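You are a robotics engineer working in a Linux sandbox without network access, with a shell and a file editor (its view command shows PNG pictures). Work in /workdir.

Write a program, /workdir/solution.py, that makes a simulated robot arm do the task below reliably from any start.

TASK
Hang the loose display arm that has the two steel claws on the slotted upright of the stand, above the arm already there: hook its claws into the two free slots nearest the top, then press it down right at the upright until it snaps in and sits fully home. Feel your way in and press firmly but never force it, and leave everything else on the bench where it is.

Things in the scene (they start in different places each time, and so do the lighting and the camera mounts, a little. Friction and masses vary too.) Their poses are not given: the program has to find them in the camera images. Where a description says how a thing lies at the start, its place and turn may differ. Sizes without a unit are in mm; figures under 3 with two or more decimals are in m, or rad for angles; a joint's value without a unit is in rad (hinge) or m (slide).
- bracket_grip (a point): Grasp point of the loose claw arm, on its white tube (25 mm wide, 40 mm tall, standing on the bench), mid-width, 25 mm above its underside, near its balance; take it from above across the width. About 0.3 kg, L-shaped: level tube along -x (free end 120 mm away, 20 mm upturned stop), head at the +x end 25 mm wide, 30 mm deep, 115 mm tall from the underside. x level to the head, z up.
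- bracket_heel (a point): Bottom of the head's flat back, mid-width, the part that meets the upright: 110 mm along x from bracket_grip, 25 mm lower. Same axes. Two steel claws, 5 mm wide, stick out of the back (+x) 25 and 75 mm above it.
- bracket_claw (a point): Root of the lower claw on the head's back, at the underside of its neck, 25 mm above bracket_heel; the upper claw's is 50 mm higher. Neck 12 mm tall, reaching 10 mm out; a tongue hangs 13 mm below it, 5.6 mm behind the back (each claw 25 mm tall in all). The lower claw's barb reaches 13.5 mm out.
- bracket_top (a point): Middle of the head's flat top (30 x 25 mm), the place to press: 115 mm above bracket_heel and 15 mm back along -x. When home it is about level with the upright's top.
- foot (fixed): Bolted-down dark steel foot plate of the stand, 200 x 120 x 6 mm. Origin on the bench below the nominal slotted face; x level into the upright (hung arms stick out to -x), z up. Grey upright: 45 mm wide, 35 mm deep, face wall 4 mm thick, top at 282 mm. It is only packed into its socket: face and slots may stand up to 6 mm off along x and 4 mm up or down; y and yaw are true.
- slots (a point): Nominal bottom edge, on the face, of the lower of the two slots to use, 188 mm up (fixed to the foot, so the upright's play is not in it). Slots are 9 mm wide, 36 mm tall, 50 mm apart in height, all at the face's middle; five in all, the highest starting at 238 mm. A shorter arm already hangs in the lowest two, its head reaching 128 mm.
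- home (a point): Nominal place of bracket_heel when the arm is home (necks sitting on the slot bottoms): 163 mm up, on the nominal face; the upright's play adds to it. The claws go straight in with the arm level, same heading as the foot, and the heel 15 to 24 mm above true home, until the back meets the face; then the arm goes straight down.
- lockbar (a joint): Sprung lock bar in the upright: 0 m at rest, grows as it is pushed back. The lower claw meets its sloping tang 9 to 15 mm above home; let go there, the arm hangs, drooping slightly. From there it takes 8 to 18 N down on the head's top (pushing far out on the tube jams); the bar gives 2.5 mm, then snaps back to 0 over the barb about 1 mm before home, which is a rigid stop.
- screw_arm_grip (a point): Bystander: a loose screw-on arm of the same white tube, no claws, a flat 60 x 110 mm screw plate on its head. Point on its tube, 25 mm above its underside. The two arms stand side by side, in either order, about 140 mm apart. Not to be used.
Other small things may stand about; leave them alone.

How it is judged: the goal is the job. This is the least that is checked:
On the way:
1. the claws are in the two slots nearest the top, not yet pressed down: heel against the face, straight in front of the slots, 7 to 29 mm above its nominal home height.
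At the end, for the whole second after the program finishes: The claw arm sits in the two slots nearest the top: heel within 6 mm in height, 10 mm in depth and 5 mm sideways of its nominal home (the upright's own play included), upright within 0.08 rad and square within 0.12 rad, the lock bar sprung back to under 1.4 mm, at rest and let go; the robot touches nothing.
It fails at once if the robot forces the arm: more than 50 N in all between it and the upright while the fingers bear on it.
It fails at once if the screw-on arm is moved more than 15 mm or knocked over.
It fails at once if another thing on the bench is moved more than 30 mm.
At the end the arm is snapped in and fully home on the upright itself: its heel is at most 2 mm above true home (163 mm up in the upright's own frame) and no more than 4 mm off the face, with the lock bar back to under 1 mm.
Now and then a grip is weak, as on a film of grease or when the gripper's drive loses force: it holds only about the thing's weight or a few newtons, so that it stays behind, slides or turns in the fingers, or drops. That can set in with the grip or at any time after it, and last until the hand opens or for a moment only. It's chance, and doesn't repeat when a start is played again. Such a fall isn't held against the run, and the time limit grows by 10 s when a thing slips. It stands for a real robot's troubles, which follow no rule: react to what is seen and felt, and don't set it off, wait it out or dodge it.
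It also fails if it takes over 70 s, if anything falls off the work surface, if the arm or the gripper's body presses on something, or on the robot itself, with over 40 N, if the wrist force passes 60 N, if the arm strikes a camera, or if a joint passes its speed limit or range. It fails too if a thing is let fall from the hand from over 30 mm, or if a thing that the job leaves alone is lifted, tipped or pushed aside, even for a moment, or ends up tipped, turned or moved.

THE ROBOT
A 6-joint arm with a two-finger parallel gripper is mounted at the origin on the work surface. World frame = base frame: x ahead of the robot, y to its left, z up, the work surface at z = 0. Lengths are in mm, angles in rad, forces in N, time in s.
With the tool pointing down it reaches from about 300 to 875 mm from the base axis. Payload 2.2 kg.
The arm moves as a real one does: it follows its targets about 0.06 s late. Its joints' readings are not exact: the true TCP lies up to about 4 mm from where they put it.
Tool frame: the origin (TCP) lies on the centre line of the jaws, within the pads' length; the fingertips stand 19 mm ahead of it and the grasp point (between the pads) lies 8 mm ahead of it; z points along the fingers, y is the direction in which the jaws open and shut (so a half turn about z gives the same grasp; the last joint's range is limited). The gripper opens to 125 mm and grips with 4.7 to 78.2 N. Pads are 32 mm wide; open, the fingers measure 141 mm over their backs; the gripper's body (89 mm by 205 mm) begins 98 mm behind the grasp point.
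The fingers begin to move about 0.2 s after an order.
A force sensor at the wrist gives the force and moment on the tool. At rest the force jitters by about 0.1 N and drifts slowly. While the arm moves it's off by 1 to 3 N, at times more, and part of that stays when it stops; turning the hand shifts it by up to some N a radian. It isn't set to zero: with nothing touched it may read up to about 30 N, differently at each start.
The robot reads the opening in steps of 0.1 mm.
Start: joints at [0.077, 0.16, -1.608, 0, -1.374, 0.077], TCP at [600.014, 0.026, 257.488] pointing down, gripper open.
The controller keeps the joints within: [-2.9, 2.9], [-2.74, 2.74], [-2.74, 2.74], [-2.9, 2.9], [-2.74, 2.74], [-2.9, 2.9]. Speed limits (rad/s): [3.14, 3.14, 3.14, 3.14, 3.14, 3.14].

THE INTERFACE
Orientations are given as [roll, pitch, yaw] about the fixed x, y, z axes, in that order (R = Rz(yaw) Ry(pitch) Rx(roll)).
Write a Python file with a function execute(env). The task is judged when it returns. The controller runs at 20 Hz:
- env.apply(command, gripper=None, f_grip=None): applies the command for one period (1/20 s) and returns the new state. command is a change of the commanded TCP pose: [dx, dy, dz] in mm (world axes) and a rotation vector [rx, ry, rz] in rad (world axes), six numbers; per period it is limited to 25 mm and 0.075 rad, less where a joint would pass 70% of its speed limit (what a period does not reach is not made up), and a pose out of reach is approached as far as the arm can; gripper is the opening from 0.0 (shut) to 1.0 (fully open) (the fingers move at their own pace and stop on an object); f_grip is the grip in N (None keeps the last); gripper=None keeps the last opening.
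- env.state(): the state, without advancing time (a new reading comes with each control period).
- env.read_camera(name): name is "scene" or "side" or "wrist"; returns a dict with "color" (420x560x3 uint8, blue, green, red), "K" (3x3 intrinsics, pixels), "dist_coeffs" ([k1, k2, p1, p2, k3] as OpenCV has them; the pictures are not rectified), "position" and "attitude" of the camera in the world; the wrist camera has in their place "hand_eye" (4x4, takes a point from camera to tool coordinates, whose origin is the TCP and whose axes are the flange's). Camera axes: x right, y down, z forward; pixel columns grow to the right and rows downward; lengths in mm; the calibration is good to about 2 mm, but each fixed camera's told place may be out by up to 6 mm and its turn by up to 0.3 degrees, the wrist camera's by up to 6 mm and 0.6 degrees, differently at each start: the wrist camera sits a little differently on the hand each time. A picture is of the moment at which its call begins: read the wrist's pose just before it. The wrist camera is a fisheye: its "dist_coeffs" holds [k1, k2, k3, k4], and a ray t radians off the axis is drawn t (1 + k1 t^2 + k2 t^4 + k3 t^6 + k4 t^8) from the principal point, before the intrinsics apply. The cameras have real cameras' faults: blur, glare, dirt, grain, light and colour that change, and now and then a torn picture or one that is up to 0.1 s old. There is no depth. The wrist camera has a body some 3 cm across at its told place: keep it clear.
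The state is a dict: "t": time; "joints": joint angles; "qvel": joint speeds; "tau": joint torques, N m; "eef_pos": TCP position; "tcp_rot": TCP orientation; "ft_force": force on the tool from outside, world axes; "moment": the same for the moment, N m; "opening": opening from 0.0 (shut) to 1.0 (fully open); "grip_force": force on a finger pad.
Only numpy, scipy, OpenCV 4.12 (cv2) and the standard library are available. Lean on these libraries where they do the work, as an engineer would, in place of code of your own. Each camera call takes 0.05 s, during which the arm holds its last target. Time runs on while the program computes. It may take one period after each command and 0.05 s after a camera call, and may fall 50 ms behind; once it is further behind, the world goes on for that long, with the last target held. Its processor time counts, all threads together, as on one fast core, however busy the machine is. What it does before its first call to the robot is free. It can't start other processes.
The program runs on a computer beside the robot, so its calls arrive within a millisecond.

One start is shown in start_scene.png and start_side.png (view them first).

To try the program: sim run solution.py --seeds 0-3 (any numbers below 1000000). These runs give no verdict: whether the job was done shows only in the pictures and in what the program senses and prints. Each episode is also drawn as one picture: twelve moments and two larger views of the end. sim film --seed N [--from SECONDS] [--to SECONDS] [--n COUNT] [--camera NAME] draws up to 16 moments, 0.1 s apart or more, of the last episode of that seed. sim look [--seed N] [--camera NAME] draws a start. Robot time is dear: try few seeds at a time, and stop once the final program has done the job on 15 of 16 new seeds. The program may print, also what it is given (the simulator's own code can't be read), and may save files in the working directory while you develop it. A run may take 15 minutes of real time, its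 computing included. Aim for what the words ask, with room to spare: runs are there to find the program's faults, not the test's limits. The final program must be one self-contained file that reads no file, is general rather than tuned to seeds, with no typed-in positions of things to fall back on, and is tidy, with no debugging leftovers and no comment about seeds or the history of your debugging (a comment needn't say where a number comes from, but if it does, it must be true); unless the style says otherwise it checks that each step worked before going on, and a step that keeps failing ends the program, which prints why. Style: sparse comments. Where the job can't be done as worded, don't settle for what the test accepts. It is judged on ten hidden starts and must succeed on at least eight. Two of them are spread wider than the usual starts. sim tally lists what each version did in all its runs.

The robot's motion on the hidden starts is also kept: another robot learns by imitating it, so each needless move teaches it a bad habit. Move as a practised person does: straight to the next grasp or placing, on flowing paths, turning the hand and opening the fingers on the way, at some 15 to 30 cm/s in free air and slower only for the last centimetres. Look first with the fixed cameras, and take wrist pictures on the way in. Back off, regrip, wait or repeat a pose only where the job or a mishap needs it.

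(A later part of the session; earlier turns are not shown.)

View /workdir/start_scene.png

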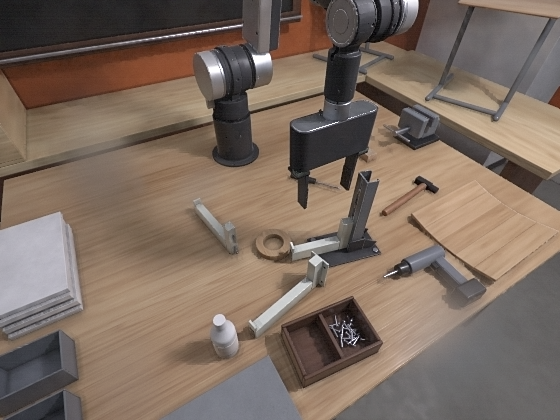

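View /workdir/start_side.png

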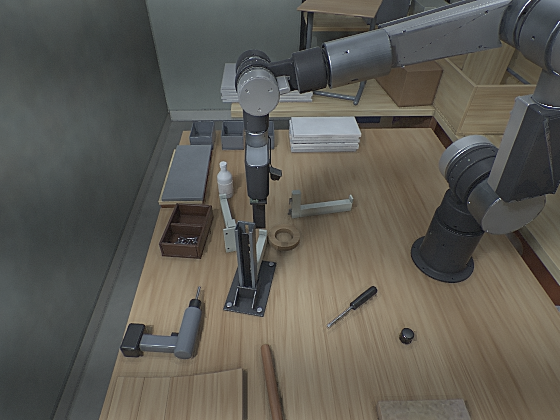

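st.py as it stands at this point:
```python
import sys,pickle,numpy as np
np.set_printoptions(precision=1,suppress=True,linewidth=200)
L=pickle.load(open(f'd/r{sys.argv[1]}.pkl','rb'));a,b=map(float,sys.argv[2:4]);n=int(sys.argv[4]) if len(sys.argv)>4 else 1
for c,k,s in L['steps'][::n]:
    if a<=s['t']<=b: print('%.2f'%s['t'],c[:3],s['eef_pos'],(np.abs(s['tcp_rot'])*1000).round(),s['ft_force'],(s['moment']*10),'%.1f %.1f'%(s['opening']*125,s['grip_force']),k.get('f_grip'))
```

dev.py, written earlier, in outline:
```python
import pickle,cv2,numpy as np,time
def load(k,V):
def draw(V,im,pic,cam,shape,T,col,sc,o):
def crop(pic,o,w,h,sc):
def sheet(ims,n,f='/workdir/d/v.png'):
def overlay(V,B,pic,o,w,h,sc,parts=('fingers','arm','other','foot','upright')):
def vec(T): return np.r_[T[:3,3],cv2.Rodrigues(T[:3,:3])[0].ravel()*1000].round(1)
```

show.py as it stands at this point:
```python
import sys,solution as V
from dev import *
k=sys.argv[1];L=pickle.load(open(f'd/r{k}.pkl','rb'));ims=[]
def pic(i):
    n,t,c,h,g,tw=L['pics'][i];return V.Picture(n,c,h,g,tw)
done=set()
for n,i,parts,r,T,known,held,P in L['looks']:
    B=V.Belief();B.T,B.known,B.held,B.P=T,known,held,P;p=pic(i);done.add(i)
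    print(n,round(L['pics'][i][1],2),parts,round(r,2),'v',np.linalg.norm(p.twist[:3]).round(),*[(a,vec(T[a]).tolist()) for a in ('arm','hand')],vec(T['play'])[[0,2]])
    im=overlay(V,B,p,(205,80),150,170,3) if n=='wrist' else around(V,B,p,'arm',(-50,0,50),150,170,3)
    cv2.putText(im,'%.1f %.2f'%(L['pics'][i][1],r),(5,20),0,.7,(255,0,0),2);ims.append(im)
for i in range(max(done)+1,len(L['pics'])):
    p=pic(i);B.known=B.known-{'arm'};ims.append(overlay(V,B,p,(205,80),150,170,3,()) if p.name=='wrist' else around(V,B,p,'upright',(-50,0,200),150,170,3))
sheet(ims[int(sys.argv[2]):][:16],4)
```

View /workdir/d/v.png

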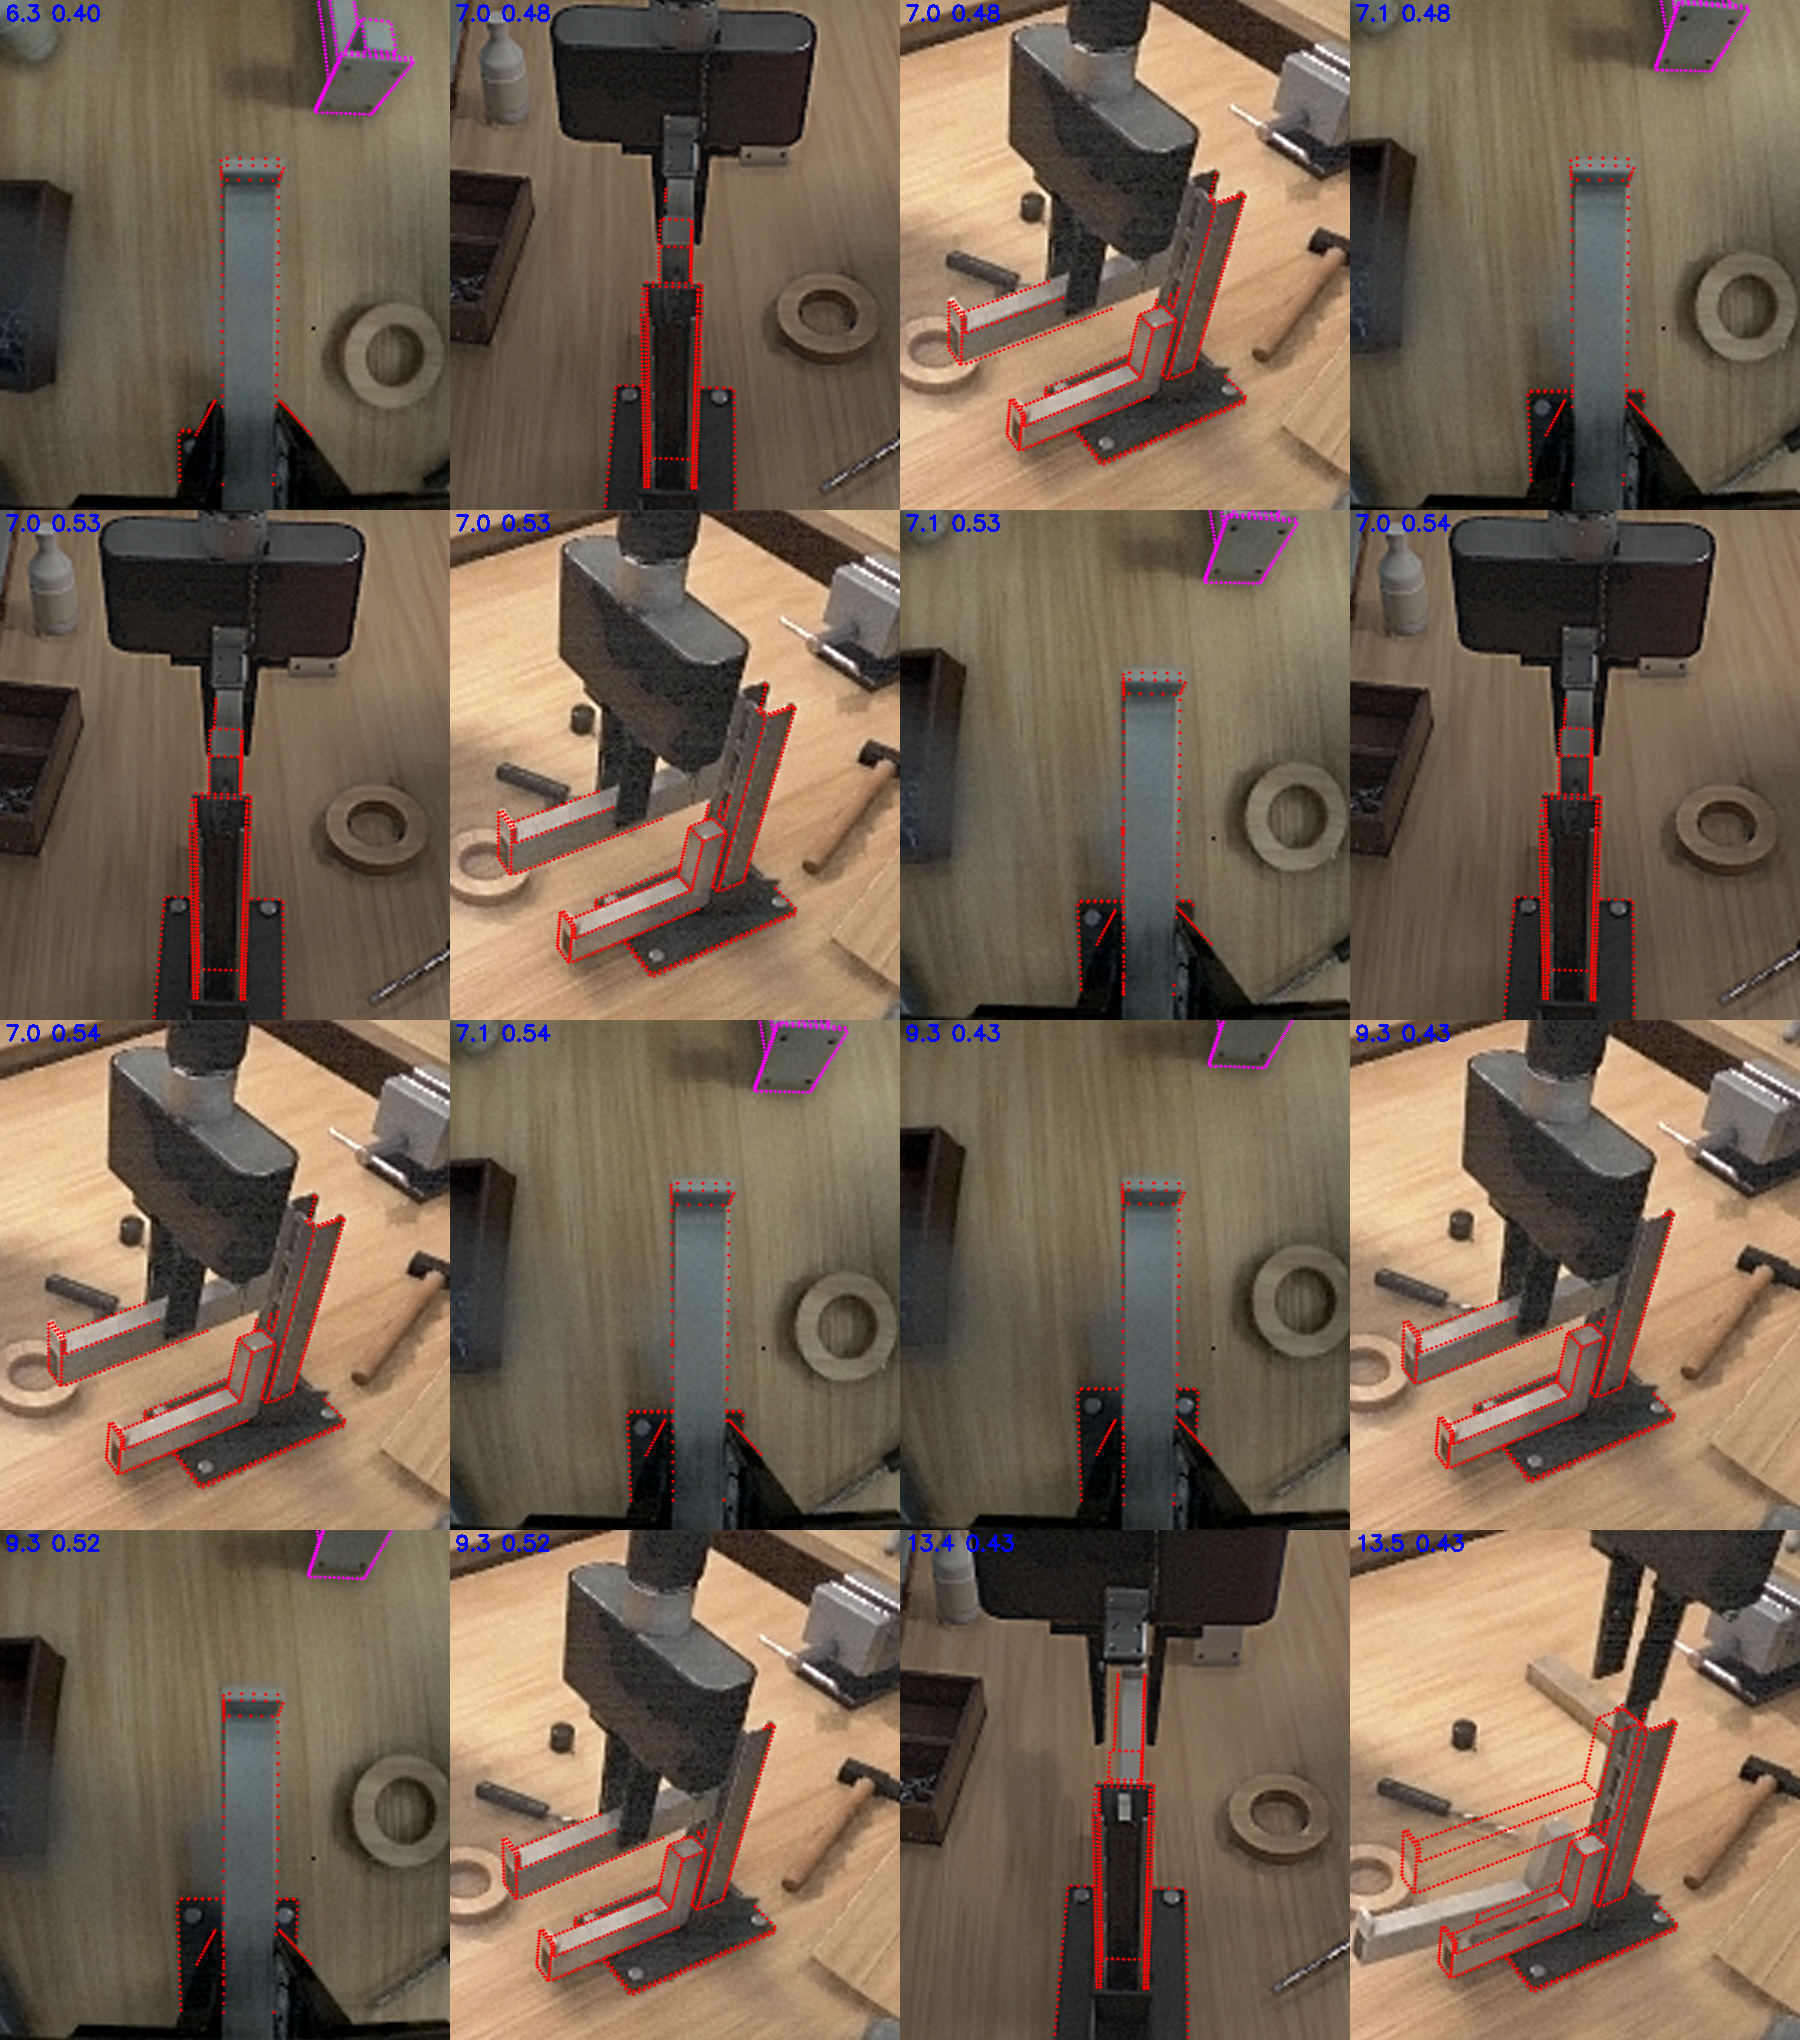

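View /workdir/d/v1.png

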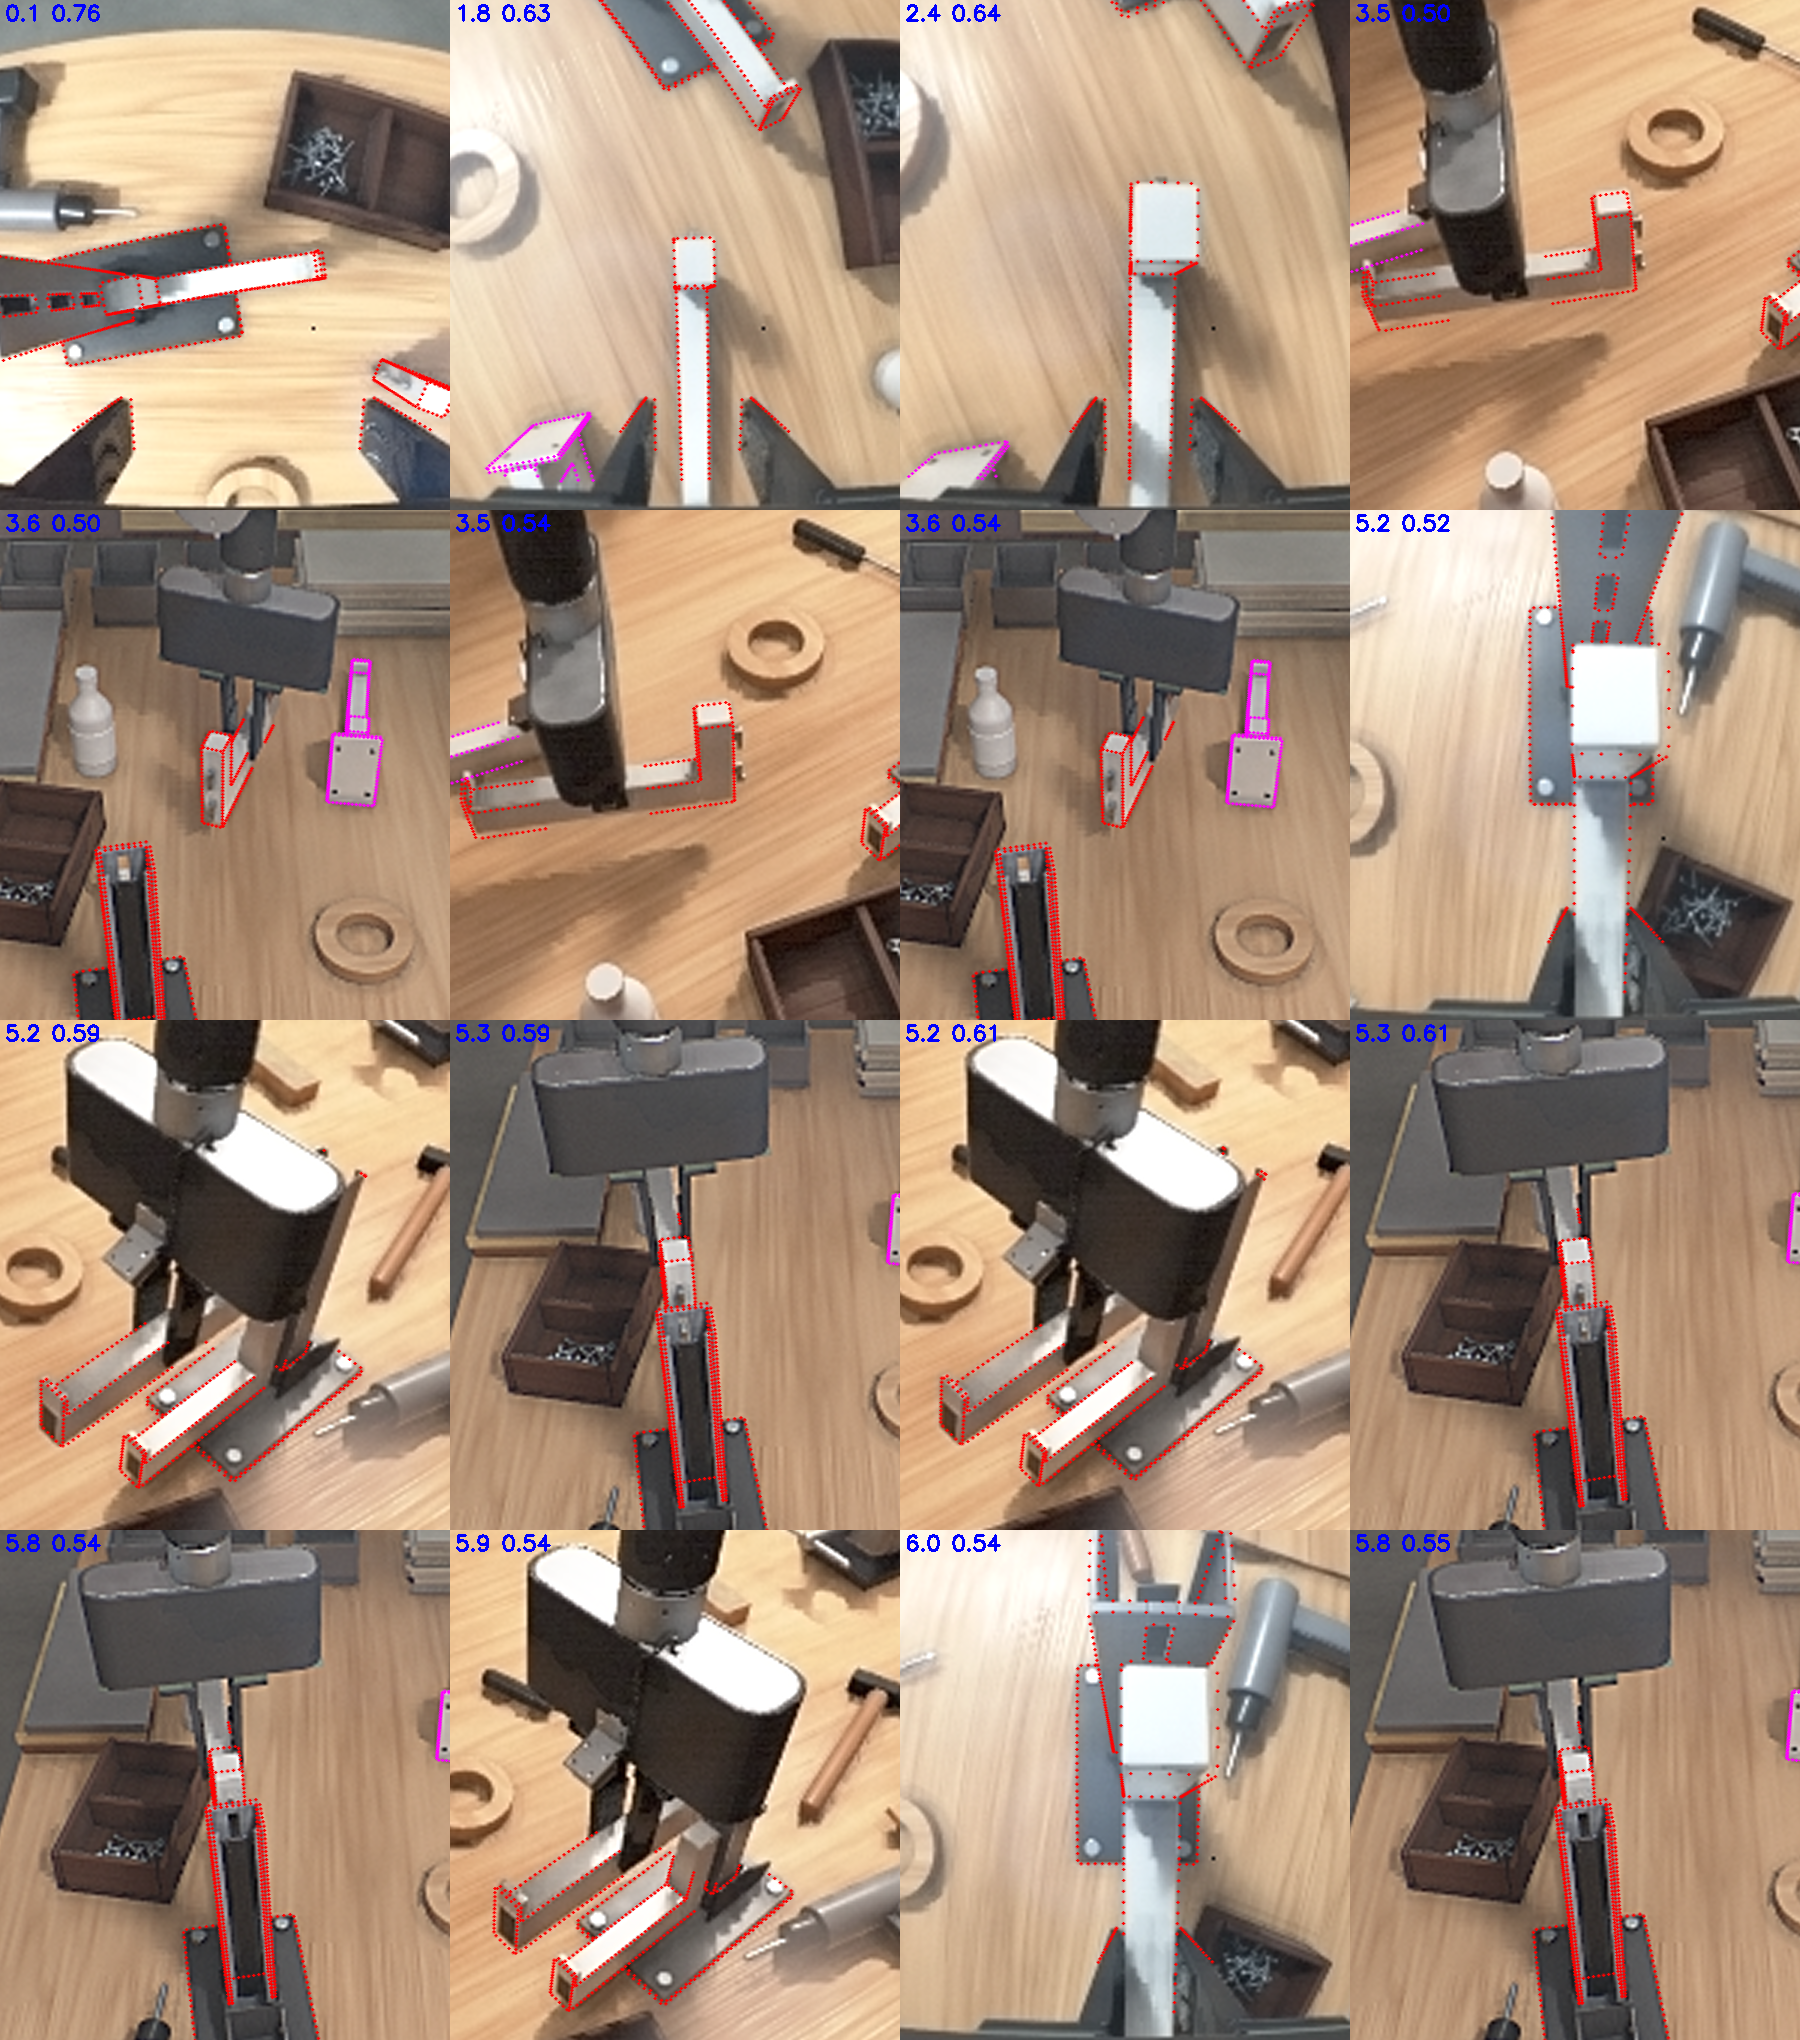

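```bash
cd /workdir; cat > t9.py <<'E'
import pickle,numpy as np
for k in range(18):
    L=pickle.load(open(f'd/r{k}.pkl','rb'));on=False;ev=[]
    for c,kw,s in L['steps']:
        if kw.get('gripper')!=0 or kw.get('f_grip')!=70: on=False
        elif s['grip_force']>69: on=True
        if on and (abs(s['grip_force']-70)>.5 or abs(s['opening']*125-24.7)>.15): ev.append((round(s['t'],2),round(s['grip_force'],1),round(s['opening']*125,1)))
    print(k,ev[:8])
E
python3 t9.py; python3 st.py 6 3 7 3; python3 - <<'E'
import pickle,cv2,numpy as np
from dev import sheet
ims=[]
for k in (6,16,17):
    L=pickle.load(open(f'd/r{k}.pkl','rb'))
    w=[p for p in L['pics'] if p[0]=='wrist'][2:7]
    for p in w:
        im=cv2.resize(p[2]['color'][110:250,250:330],None,fx=4.5,fy=4.5,interpolation=cv2.INTER_CUBIC);cv2.putText(im,'%d %.1f'%(k,p[1]),(5,20),0,.7,(255,0,0),2);ims.append(im)
sheet(ims,5)
E
```

View /workdir/d/v.png

```text
0 []
1 []
2 []
3 []
4 []
5 [(3.2, 39.3, 24.8), (3.25, 10.8, 25.0)]
6 []
7 []
8 [(3.33, 29.5, 25.0), (3.38, 11.5, 25.0)]
9 [(3.2, 59.6, 24.8), (3.25, 52.0, 24.8), (3.3, 51.1, 24.8)]
10 []
11 []
12 []
13 []
14 []
15 []
16 []
17 []
3.04 [0. 0. 0.] [ 532.  -291.6   36.8] [3138.    2.  972.] [-5.8 13.   1.5] [ 3.3  1.6 -0.5] 40.0 0.0 70.0
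3.19 [0.  0.  0.1] [ 532.6 -291.5   37. ] [3139.    2.  972.] [-5.8 13.2  1.8] [ 4.   2.9 -0.5] 24.7 70.0 70.0
3.34 [0.  0.  4.1] [ 532.2 -291.1   38.5] [3138.    2.  972.] [-5.4 14.1 -2.5] [ 3.7  1.5 -0.4] 24.7 70.0 70.0
3.49 [ 0.   0.  10.2] [ 531.6 -290.7   56.3] [3136.    2.  972.] [-5.7 13.1 -3.7] [ 3.8  1.6 -0.5] 24.7 70.0 70.0
3.69 [ 0.   0.  12.5] [ 536.  -292.6  103.1] [3136.    0.  972.] [-2.1 11.8 -5.4] [ 2.2 -4.6 -0.3] 24.7 70.0 70.0
3.84 [ 0.   0.  12.5] [ 535.  -292.1  143.8] [3138.    1.  972.] [-4.6 12.1 -0.7] [ 3.6  0.1 -0.3] 24.7 70.0 70.0
3.99 [ 0.   0.  11.4] [ 533.8 -291.5  180.5] [3141.    1.  972.] [-6.1 14.  -0.8] [ 4.5  1.9 -0.6] 24.7 70.0 70.0
4.14 [-0.   1.4  5.8] [ 534.9 -292.   212.1] [3136.    1.  966.] [-5.2 12.6  0.3] [ 3.1  1.5 -0.5] 24.7 70.0 70.0
4.29 [-0.1  5.1  0.7] [ 534.3 -285.3  223.9] [3138.    1.  901.] [-6.3 13.2 -0.2] [ 3.3  2.8 -0.7] 24.7 70.0 70.0
4.44 [-0.1  7.6  0. ] [ 533.9 -267.3  224.9] [3139.    1.  750.] [-6.7 14.1 -0.9] [ 3.3  1.5 -1.4] 24.7 70.0 70.0
4.59 [-0.1  7.6  0. ] [ 532.9 -243.7  224.6] [3141.    1.  559.] [-5.7 12.4 -1. ] [ 3.4  1.6 -2.6] 24.7 70.0 70.0
4.74 [-0.1  7.6  0. ] [ 532.8 -220.7  224.9] [3140.    0.  365.] [-5.3 13.3 -0.5] [ 3.5  1.8 -3.3] 24.7 70.0 70.0
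4.89 [-0.1  7.6  0. ] [ 532.5 -197.7  225. ] [3140.    1.  170.] [-4.1 13.3 -1.8] [ 3.6  1.8 -3.9] 24.7 70.0 70.0
5.04 [-0.1  7.6  0. ] [ 532.3 -174.8  225. ] [3140.    2.   25.] [-5.  13.4 -1.1] [ 3.4  1.9 -4.4] 24.7 70.0 70.0
5.19 [-0.1  7.6  0. ] [ 532.  -151.8  225.1] [3141.    2.  220.] [-5.5 12.8 -1.8] [ 3.4  2.  -4.8] 24.7 70.0 70.0
5.34 [-0.1  7.6  0. ] [ 531.8 -128.7  225.2] [3141.    3.  415.] [-3.9 13.1 -3.4] [ 3.4  2.2 -5. ] 24.7 70.0 70.0
5.49 [-0.1  7.6  0. ] [ 531.5 -105.7  225.2] [3141.    3.  610.] [-3.9 11.8 -0.2] [ 3.3  2.3 -4.9] 24.7 70.0 70.0
5.64 [-0.1  7.6  0. ] [531.2 -82.7 225.2] [3141.    3.  805.] [-5.1 14.  -0.7] [ 3.4  2.2 -4.7] 24.7 70.0 70.0
5.79 [-0.1  7.6  0. ] [531.  -59.7 225.3] [3140.    2. 1000.] [-6.3 12.1 -0.5] [ 3.3  2.3 -4.4] 24.7 70.0 70.0
5.94 [-0.1  7.6  0. ] [530.8 -36.7 225.3] [3140.    2. 1195.] [-5.5 13.7 -0.3] [ 3.6  2.3 -3.7] 24.7 70.0 70.0
6.09 [-0.1  7.6 -0. ] [530.7 -13.8 225.3] [3140.    1. 1390.] [-6.5 11.5  0.9] [ 3.5  2.4 -3.2] 24.7 70.0 70.0
6.24 [ 0.2  7.2 -0. ] [530.7   8.8 225.3] [3139.    1. 1554.] [-5.  13.3  0.4] [ 3.8  2.  -2.7] 24.7 70.0 70.0
6.44 [0.6 7.2 0. ] [530.3  35.9 224.5] [3141.    2. 1640.] [-5.2 17.7 -1.6] [ 9.8  2.4 -1.9] 24.7 70.0 70.0
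6.59 [0.6 4.4 0. ] [531.7  48.3 223.7] [3141.    0. 1647.] [-6.4 13.  -1.7] [ 5.   3.6 -2.1] 24.7 70.0 70.0
6.74 [0.2 2.9 0. ] [533.2  60.6 222.8] [3140.    1. 1648.] [-4.4 13.9 -1.5] [ 4.6  2.1 -2. ] 24.7 70.0 70.0
6.89 [ 0.   0.3 -0. ] [533.9  67.1 222.5] [3140.    1. 1647.] [-5.1 12.9 -1.1] [ 4.5  2.2 -2.1] 24.7 70.0 70.0
```

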